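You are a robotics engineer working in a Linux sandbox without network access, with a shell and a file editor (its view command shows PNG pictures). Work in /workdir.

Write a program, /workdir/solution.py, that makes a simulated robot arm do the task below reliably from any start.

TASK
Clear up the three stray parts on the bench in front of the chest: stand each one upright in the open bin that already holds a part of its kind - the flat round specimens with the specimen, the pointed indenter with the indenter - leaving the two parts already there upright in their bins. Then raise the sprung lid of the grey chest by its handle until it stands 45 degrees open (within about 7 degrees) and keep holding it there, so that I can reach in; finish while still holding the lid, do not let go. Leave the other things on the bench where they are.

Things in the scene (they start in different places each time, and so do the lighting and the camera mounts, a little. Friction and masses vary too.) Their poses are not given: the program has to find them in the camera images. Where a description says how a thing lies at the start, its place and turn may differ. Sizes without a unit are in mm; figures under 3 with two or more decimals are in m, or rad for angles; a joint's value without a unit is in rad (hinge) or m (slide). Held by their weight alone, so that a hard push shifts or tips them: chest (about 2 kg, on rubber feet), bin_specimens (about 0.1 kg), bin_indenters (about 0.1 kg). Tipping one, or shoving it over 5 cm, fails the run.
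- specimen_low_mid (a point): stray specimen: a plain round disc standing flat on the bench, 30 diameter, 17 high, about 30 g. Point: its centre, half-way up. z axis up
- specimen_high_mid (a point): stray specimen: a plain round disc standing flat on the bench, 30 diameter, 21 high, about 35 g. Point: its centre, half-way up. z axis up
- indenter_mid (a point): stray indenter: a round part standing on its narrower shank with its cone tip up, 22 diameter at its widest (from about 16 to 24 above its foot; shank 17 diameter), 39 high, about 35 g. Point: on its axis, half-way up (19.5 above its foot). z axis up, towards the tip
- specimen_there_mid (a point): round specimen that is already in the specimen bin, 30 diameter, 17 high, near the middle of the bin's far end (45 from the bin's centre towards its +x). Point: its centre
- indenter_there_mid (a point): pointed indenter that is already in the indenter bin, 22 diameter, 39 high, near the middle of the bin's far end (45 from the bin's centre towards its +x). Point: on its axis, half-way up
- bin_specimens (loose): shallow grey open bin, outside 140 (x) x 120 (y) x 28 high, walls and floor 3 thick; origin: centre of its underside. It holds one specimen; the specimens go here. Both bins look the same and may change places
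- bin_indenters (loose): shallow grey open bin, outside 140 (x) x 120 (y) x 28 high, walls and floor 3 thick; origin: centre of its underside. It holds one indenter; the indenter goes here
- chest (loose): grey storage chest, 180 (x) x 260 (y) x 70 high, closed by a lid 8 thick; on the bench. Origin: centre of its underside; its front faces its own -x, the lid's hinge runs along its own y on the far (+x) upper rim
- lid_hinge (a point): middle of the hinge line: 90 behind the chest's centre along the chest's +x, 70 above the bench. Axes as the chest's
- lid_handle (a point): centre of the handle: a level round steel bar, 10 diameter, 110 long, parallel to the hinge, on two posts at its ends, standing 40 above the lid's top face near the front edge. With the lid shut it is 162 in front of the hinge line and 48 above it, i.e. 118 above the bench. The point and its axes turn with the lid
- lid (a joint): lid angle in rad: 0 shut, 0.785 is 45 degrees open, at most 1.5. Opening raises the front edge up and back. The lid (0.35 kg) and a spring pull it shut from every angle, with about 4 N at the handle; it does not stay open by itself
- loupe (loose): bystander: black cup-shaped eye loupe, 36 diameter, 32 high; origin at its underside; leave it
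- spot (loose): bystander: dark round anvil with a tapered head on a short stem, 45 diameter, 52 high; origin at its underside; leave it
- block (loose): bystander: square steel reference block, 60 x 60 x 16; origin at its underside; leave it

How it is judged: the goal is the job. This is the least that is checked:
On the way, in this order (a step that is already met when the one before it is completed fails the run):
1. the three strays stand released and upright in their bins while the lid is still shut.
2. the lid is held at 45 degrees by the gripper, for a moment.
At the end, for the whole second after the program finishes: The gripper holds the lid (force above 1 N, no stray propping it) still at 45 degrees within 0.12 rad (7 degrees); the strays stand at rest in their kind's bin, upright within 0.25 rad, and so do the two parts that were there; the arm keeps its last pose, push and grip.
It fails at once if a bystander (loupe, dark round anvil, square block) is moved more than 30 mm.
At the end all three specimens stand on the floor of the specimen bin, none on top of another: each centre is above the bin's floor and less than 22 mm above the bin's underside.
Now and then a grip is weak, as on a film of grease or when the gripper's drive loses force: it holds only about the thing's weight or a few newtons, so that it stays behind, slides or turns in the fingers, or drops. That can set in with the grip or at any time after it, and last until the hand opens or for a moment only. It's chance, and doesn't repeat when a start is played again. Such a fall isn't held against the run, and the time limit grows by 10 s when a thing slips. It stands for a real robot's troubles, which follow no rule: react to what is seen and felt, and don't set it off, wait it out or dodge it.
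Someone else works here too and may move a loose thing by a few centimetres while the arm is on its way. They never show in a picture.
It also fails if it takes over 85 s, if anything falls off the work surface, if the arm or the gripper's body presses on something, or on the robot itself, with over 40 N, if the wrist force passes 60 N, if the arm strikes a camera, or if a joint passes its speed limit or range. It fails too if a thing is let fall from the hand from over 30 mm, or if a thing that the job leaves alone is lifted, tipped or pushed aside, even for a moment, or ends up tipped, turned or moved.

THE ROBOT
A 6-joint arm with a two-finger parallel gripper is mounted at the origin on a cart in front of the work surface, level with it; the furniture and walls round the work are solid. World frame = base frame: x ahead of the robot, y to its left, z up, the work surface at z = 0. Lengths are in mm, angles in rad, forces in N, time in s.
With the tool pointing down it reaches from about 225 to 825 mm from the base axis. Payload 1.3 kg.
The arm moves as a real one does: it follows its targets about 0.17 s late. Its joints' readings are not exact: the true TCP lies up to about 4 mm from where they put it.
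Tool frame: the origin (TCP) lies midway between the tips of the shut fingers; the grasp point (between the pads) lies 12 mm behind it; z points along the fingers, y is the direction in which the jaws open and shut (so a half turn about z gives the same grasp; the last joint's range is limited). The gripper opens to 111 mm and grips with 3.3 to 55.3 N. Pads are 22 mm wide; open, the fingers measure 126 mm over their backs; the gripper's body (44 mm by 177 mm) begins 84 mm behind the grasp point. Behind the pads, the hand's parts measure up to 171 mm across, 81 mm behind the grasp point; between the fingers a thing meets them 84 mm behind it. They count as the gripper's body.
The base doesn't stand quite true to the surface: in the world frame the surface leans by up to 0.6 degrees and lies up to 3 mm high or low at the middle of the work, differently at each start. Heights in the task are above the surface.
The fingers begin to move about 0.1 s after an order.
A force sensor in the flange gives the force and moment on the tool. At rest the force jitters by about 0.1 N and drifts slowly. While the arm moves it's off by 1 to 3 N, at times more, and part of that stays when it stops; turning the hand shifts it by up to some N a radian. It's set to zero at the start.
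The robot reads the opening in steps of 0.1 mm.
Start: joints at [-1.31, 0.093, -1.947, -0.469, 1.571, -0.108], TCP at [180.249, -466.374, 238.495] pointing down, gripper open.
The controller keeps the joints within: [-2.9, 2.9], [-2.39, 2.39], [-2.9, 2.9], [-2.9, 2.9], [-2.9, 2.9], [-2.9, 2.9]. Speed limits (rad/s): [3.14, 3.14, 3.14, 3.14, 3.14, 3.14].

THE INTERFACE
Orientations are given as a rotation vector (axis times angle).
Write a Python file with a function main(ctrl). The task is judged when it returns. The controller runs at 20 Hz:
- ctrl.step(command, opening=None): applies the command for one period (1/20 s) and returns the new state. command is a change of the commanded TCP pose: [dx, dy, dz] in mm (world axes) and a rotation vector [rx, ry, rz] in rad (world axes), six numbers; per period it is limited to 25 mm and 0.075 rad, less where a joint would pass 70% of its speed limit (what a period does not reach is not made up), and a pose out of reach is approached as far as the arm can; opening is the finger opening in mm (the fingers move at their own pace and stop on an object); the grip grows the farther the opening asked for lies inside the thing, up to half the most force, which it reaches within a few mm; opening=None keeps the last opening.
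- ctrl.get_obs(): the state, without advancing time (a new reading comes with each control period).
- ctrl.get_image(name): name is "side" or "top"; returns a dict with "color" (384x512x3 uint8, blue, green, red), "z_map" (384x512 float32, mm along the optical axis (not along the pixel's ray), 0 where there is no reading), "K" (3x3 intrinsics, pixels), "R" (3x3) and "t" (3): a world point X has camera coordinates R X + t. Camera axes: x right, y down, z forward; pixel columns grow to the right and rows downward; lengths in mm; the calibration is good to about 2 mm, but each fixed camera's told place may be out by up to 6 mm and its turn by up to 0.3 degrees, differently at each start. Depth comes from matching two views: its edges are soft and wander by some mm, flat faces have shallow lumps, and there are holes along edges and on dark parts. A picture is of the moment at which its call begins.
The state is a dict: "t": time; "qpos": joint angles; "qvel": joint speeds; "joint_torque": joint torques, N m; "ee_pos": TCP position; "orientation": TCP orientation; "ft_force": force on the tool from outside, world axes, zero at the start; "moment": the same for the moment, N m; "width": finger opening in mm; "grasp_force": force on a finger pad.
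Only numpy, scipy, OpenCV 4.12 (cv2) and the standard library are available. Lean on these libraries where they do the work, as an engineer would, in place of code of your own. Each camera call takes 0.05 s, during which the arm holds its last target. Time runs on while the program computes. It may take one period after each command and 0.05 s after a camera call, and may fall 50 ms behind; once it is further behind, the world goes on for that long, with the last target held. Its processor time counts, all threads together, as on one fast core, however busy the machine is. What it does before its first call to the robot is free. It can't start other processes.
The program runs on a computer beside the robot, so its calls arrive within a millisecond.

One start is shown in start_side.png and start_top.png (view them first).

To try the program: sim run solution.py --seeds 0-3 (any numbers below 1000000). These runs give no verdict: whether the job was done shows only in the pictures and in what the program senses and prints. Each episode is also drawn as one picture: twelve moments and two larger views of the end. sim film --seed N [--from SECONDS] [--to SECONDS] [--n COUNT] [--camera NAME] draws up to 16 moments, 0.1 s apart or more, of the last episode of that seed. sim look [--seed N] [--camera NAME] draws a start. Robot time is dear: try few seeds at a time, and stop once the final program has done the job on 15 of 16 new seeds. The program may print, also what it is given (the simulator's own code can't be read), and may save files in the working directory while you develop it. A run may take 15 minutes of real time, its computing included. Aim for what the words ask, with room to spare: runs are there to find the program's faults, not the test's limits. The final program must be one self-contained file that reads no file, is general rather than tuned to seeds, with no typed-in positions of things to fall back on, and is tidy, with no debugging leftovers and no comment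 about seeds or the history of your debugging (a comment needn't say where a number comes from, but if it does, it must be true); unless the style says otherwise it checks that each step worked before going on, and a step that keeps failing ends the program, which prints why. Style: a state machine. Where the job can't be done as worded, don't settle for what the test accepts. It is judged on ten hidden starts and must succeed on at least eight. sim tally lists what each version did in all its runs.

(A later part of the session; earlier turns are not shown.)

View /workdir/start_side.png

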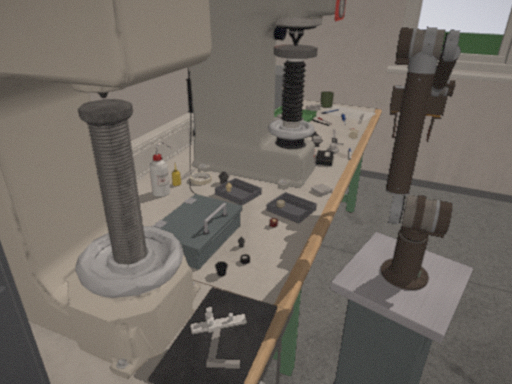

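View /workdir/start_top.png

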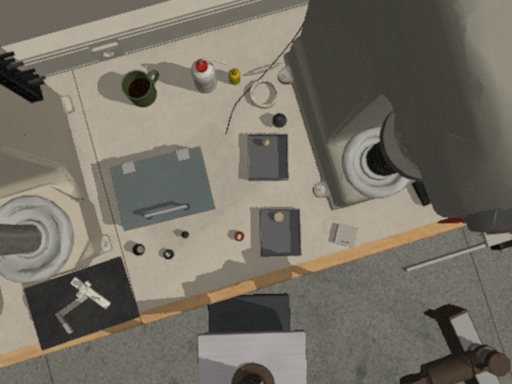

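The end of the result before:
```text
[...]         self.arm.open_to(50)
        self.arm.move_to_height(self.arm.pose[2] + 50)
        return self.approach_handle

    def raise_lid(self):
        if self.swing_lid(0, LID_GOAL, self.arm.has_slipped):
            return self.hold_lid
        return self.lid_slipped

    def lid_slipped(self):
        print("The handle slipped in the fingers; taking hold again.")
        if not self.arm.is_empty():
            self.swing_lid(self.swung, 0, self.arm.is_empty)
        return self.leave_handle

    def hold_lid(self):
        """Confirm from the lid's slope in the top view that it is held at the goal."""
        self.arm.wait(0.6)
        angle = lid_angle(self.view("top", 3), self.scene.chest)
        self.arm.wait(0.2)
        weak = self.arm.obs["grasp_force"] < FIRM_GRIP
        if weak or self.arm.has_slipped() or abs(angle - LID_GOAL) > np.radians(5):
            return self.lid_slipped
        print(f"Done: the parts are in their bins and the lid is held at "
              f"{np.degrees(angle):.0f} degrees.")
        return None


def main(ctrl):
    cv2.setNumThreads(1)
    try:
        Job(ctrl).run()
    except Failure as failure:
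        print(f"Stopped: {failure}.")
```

```bash
cd /workdir && sim run solution.py --seeds 204-209
```

```text
seed 204: ran (50.38 s, 1.62 s of it while the program computed)
  peaks (forces smoothed over 0.04 s; joint_speed as a share of its limit): {'wrist_N': 10.35, 'joint_speed': 0.47}
  printed:
    Done: the parts are in their bins and the lid is held at 45 degrees.
seed 205: ran (50.69 s, 1.59 s of it while the program computed)
  peaks (forces smoothed over 0.04 s; joint_speed as a share of its limit): {'wrist_N': 10.97, 'joint_speed': 0.43}; upsets: ['specimen_low was moved 21 mm at 3.8 s']
  printed:
    The grip feels weak; taking hold again.
    Done: the parts are in their bins and the lid is held at 43 degrees.
seed 206: ran (49.84 s, 1.74 s of it while the program computed)
  peaks (forces smoothed over 0.04 s; joint_speed as a share of its limit): {'wrist_N': 17.19, 'joint_speed': 0.44}; upsets: ['specimen_low was moved 22 mm at 3.7 s']
  printed:
    Done: the parts are in their bins and the lid is held at 45 degrees.
seed 207: ran (49.35 s, 1.5 s of it while the program computed)
  peaks (forces smoothed over 0.04 s; joint_speed as a share of its limit): {'wrist_N': 13.24, 'joint_speed': 0.45}; upsets: ['specimen_low was moved 16 mm at 3.6 s']
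  printed:
    Done: the parts are in their bins and the lid is held at 46 degrees.
seed 208: ran (50.18 s, 1.43 s of it while the program computed)
  peaks (forces smoothed over 0.04 s; joint_speed as a share of its limit): {'wrist_N': 12.75, 'joint_speed': 0.46}
  printed:
    Done: the parts are in their bins and the lid is held at 44 degrees.
seed 209: ran (49.26 s, 1.36 s of it while the program computed)
  peaks (forces smoothed over 0.04 s; joint_speed as a share of its limit): {'wrist_N': 17.53, 'joint_speed': 0.43}
  printed:
    Done: the parts are in their bins and the lid is held at 44 degrees.
seed 204 drawn, picture: /workdir/pics/film_79_204.png
seed 205 drawn, picture: /workdir/pics/film_79_205.png
seed 206 drawn, picture: /workdir/pics/film_79_206.png
seed 207 drawn, picture: /workdir/pics/film_79_207.png
seed 208 drawn, picture: /workdir/pics/film_79_208.png
seed 209 drawn, picture: /workdir/pics/film_79_209.png
6 run
```

```bash
cd /workdir && sim run solution.py --seeds 210-215
```

```text
seed 210: ran (50.56 s, 1.56 s of it while the program computed)
  peaks (forces smoothed over 0.04 s; joint_speed as a share of its limit): {'wrist_N': 13.24, 'joint_speed': 0.41}; upsets: ['specimen_low was moved 23 mm at 3.7 s']
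  printed:
    Done: the parts are in their bins and the lid is held at 46 degrees.
seed 211: ran (49.08 s, 1.62 s of it while the program computed)
  peaks (forces smoothed over 0.04 s; joint_speed as a share of its limit): {'wrist_N': 14.52, 'joint_speed': 0.46}; upsets: ['specimen_low was moved 22 mm at 3.6 s']
  printed:
    Done: the parts are in their bins and the lid is held at 47 degrees.
seed 212: ran (49.6 s, 1.7 s of it while the program computed)
  peaks (forces smoothed over 0.04 s; joint_speed as a share of its limit): {'wrist_N': 13.39, 'joint_speed': 0.45}
  printed:
    Done: the parts are in their bins and the lid is held at 46 degrees.
seed 213: ran (50.42 s, 1.52 s of it while the program computed)
  peaks (forces smoothed over 0.04 s; joint_speed as a share of its limit): {'wrist_N': 10.93, 'joint_speed': 0.44}
  printed:
    Done: the parts are in their bins and the lid is held at 46 degrees.
seed 214: ran (50.13 s, 1.48 s of it while the program computed)
  peaks (forces smoothed over 0.04 s; joint_speed as a share of its limit): {'wrist_N': 22.2, 'joint_speed': 0.45}; upsets: ['specimen_low was moved 24 mm at 3.5 s']
  printed:
    Done: the parts are in their bins and the lid is held at 47 degrees.
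seed 215: ran (53.14 s, 1.54 s of it while the program computed)
  peaks (forces smoothed over 0.04 s; joint_speed as a share of its limit): {'wrist_N': 10.28, 'joint_speed': 0.41}; upsets: ['specimen_low was moved 25 mm at 3.3 s']
  printed:
    The grip feels weak; taking hold again.
    The grip feels weak; taking hold again.
    Done: the parts are in their bins and the lid is held at 45 degrees.
seed 210 drawn, picture: /workdir/pics/film_85_210.png
seed 211 drawn, picture: /workdir/pics/film_85_211.png
seed 212 drawn, picture: /workdir/pics/film_85_212.png
seed 213 drawn, picture: /workdir/pics/film_85_213.png
seed 214 drawn, picture: /workdir/pics/film_85_214.png
seed 215 drawn, picture: /workdir/pics/film_85_215.png
6 run
```

```bash
cd /workdir && python3 - <<'E'
import cv2,glob,numpy as np
tiles=[]
for s in range(200,216):
    f=sorted(glob.glob(f'pics/film_*_{s}.png'))[-1]
    im=cv2.imread(f)
    top=im[675+90:675+350,110:450]; side=im[675+150:675+350,600+140:600+440]
    top=cv2.resize(top,None,fx=1.4,fy=1.4,interpolation=cv2.INTER_CUBIC)
    side=cv2.resize(side,(int(300*top.shape[0]/200),top.shape[0]),interpolation=cv2.INTER_CUBIC)
    t=np.hstack([top,side]); cv2.putText(t,str(s),(5,25),0,0.9,(0,0,255),2); tiles.append(t)
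for k in range(2):
    T=tiles[8*k:8*k+8]
    cv2.imwrite(f'd/end{k}.png',np.vstack([np.hstack(T[i:i+2]) for i in range(0,8,2)]))
E
sim tally | tail -60
```

View /workdir/d/end0.png

View /workdir/d/end1.png

```text
versions 1-4: 24 runs
version 5, dev.py: 4 runs, on seeds 8-11; peak wrist force 12 N, highest fall 25 mm, largest shift of a thing to be left alone 0 mm
version 6, dev.py: 4 runs, on seeds 8-11; peak wrist force 11 N, highest fall 26 mm, largest shift of a thing to be left alone 0 mm
version 7, dev.py: 4 runs, on seeds 12-15; peak wrist force 14 N, highest fall 27 mm, largest shift of a thing to be left alone 0 mm
version 8, dev.py: 2 runs, on seeds 16-17; peak wrist force 28 N, highest fall 1 mm, largest shift of a thing to be left alone 0 mm
version 9, dev.py: 1 runs, on seeds 17; peak wrist force 28 N, highest fall 0 mm, largest shift of a thing to be left alone 0 mm
version 10, dev.py: 6 runs, on seeds 20-25; peak wrist force 15 N, highest fall 0 mm, largest shift of a thing to be left alone 0 mm
version 11, grab.py: 12 runs, on seeds 20,106,110-111,117,123,132-133,135,140-141,146; peak wrist force 2 N, highest fall 0 mm, largest shift of a thing to be left alone 0 mm
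version 12, dev.py: 5 runs, on seeds 20,23,111,141,146; peak wrist force 14 N, highest fall 0 mm, largest shift of a thing to be left alone 0 mm
version 13, dev.py: 2 runs, on seeds 23,146; peak wrist force 13 N, highest fall 0 mm, largest shift of a thing to be left alone 0 mm
version 14, dev.py: 4 runs, on seeds 8,110,132-133; peak wrist force 14 N, highest fall 35 mm, largest shift of a thing to be left alone 0 mm
version 15, dev.py: 1 runs, on seeds 132; peak wrist force 13 N, highest fall 16 mm, largest shift of a thing to be left alone 0 mm
version 16, solution.py as it stands: 16 runs, on seeds 200-215; peak wrist force 22 N, highest fall 0 mm, largest shift of a thing to be left alone 0 mm
```

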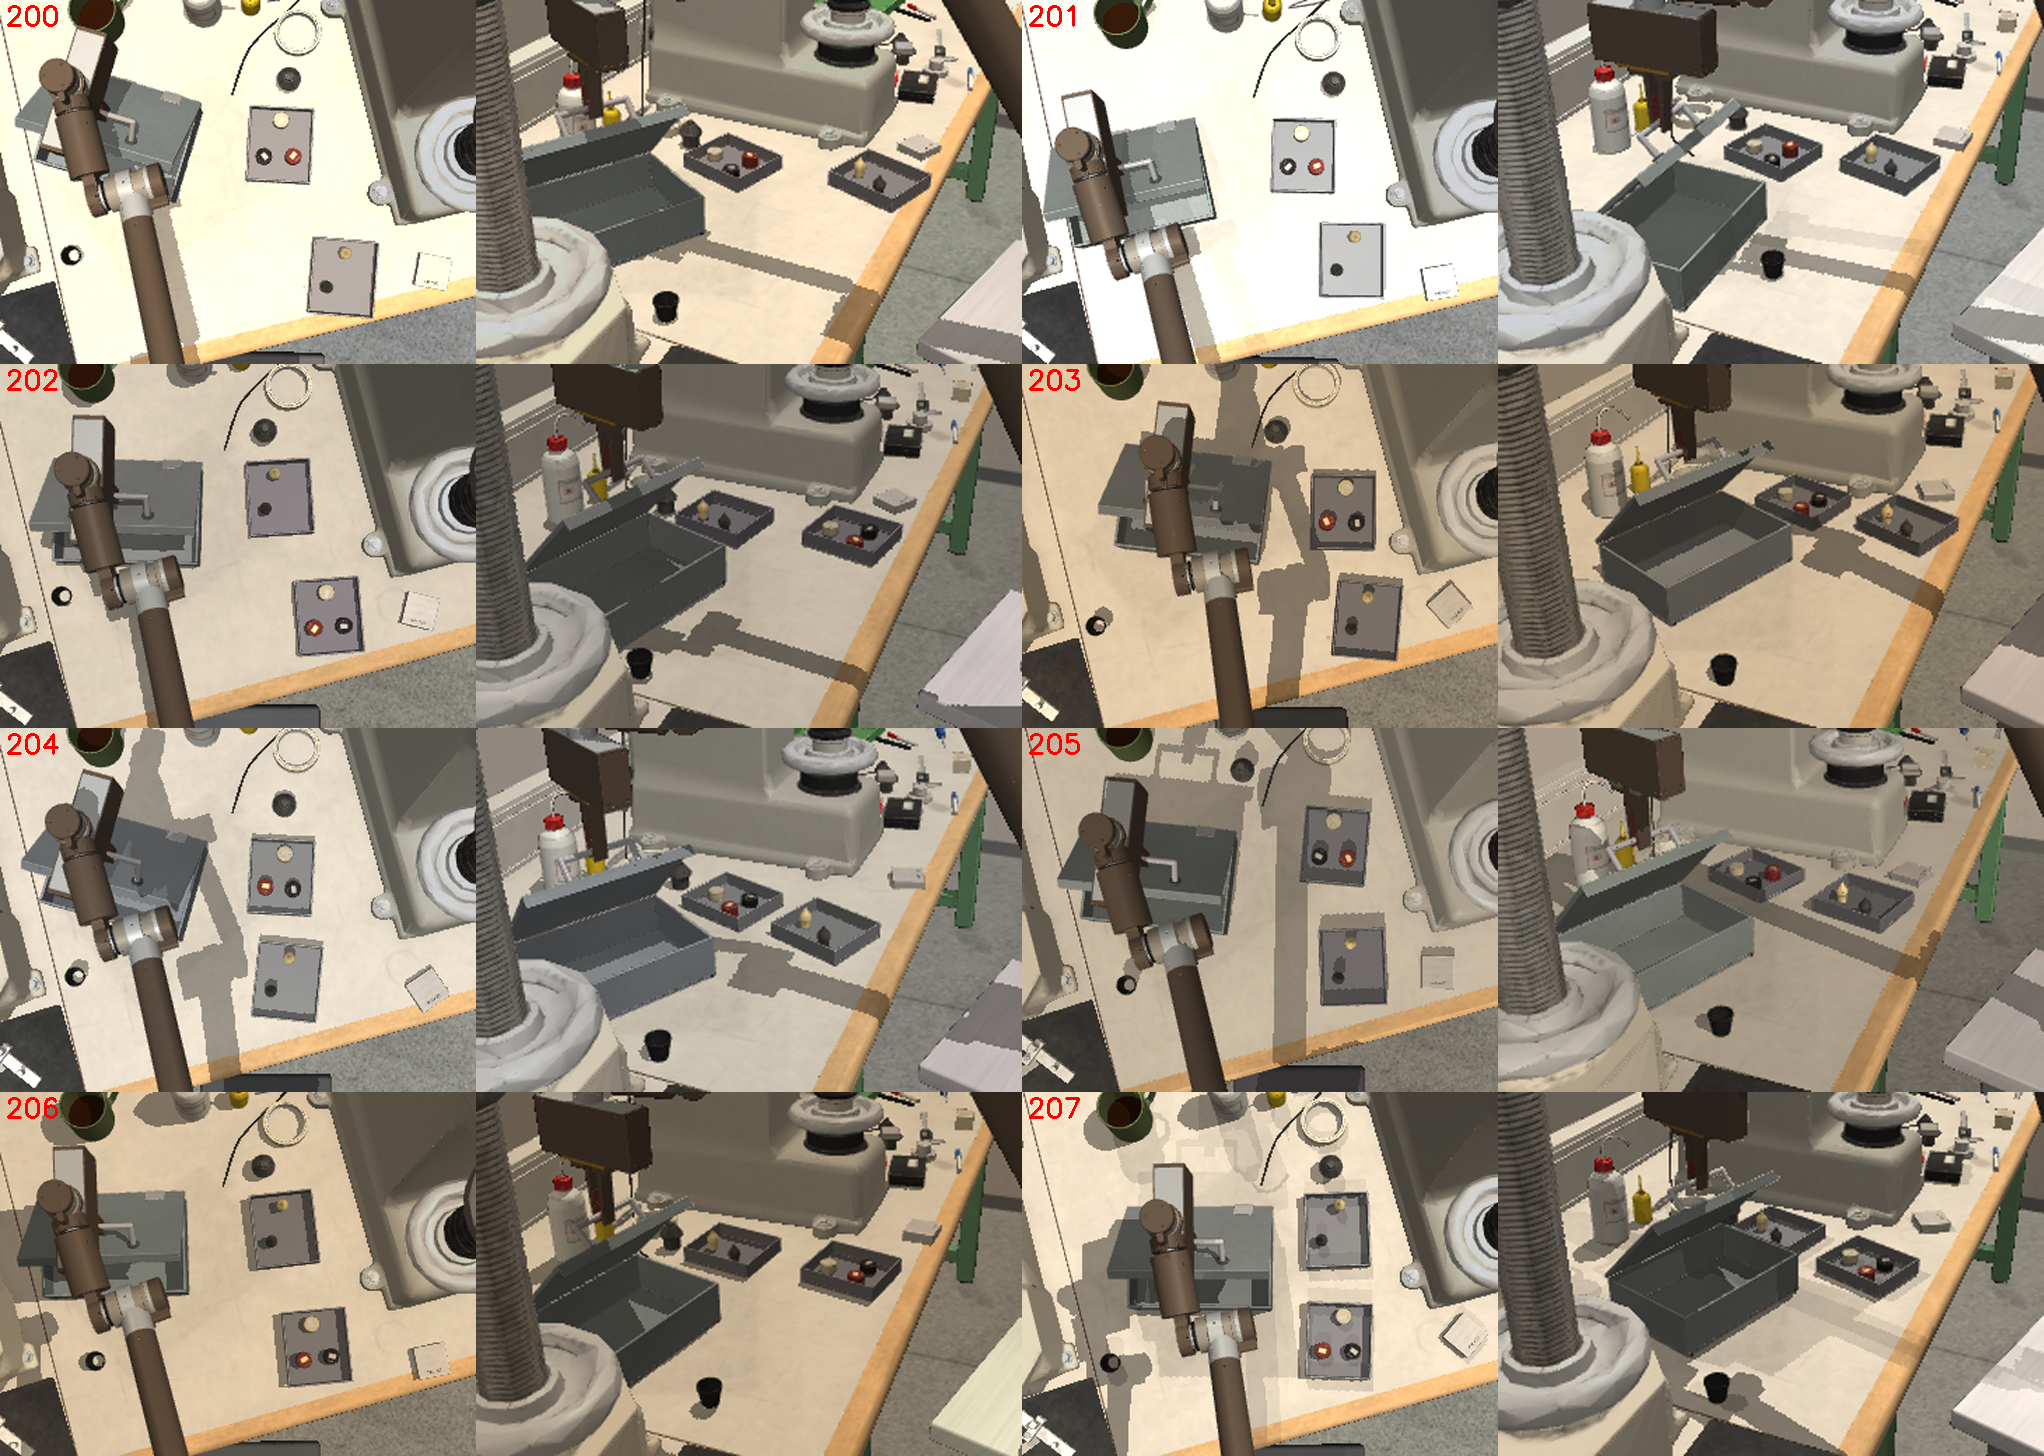

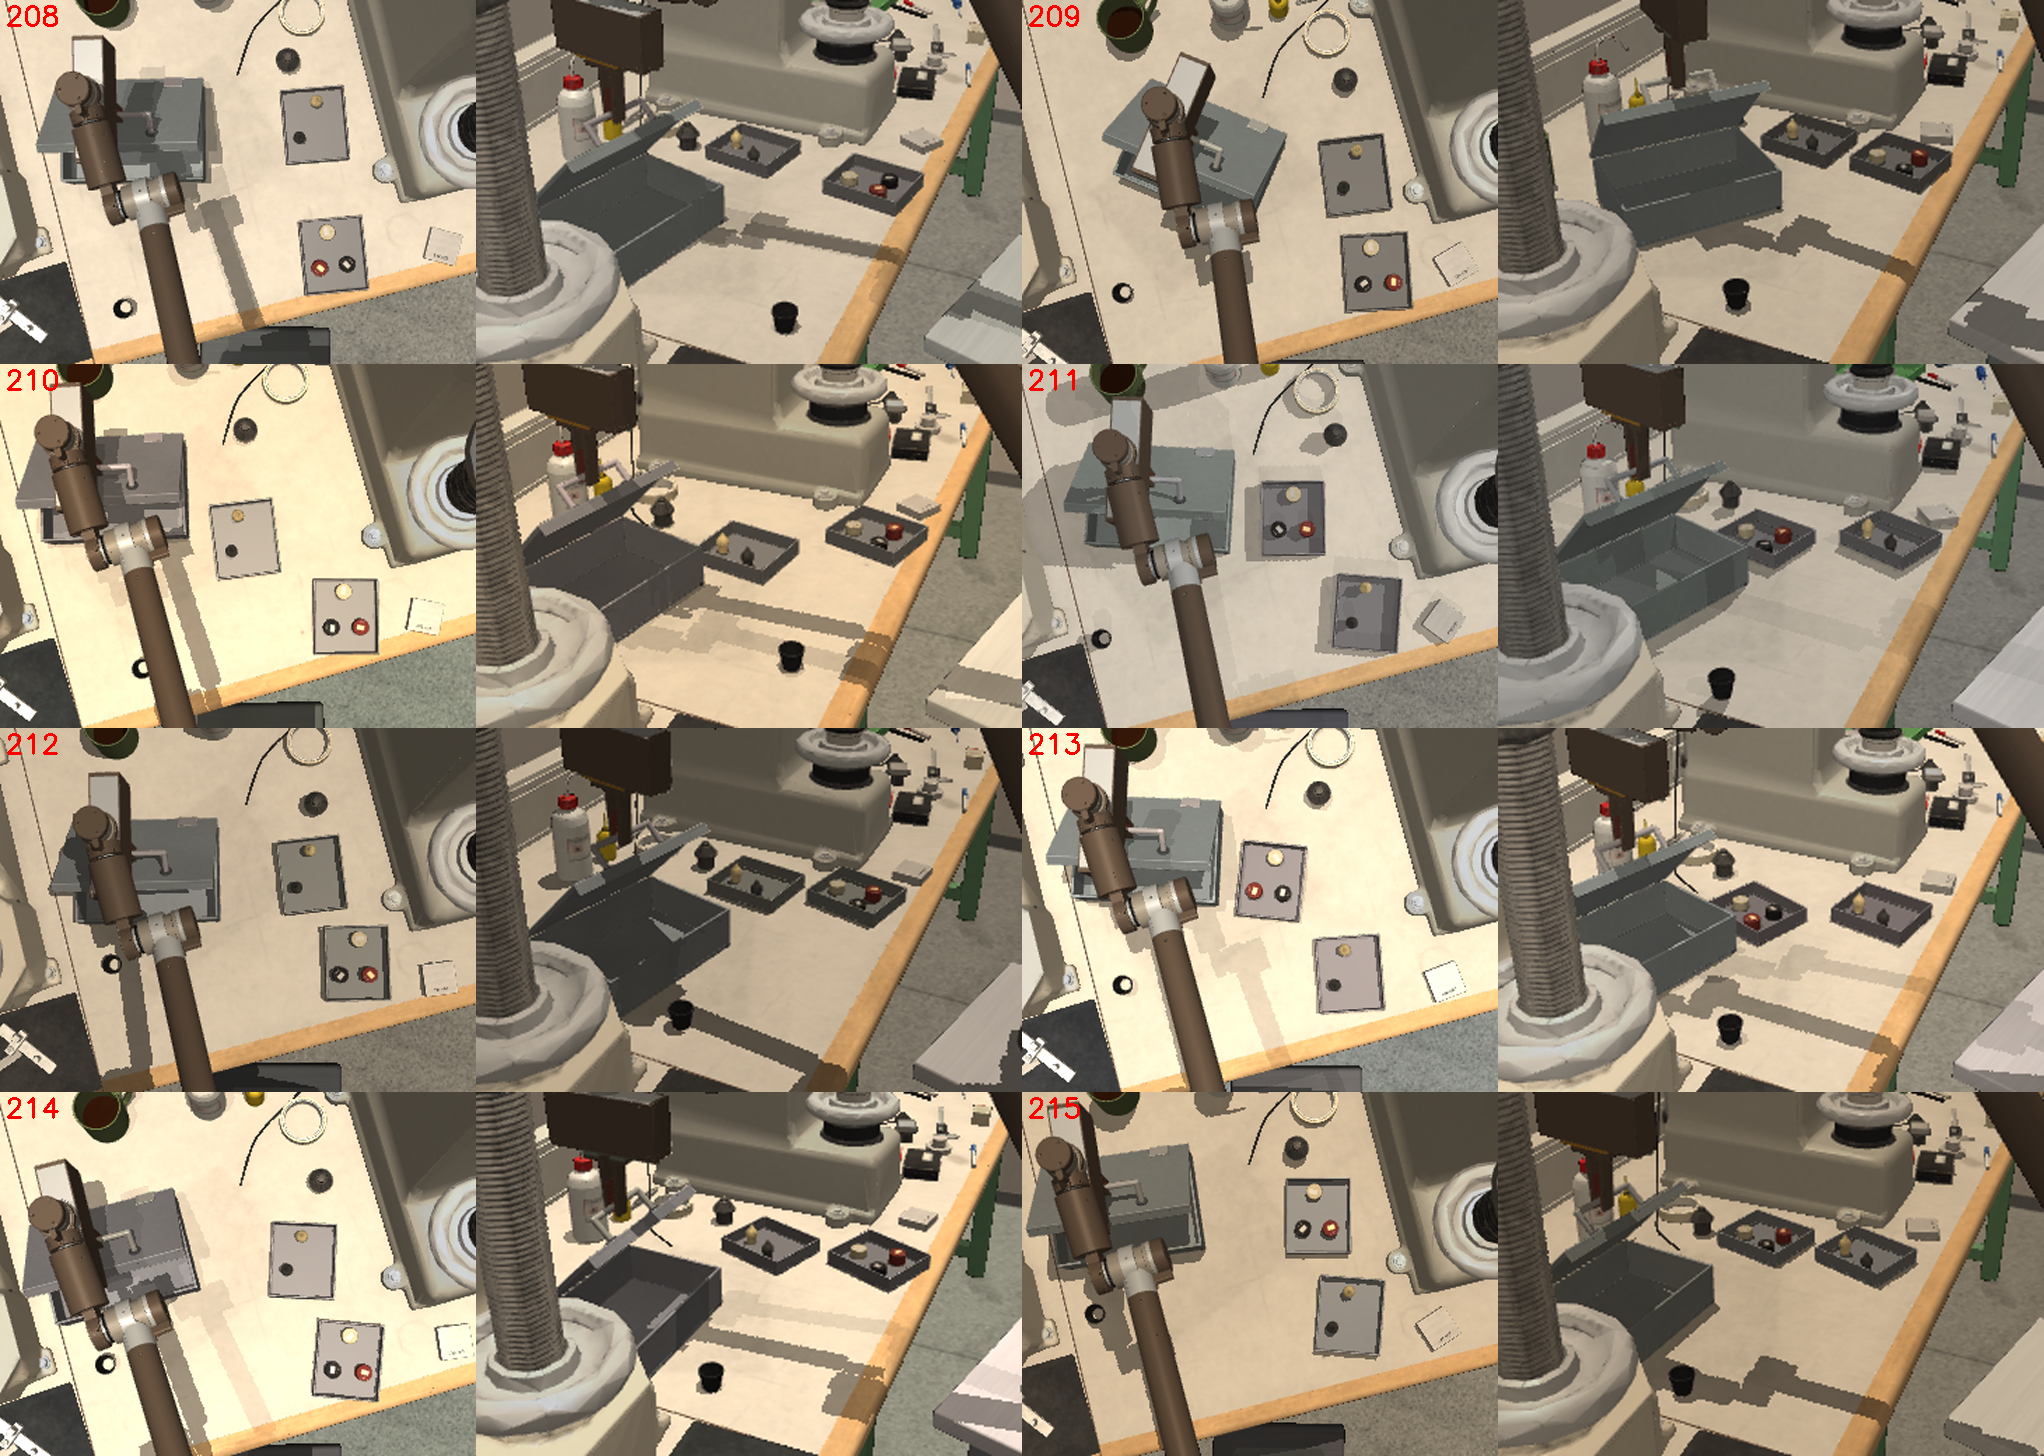

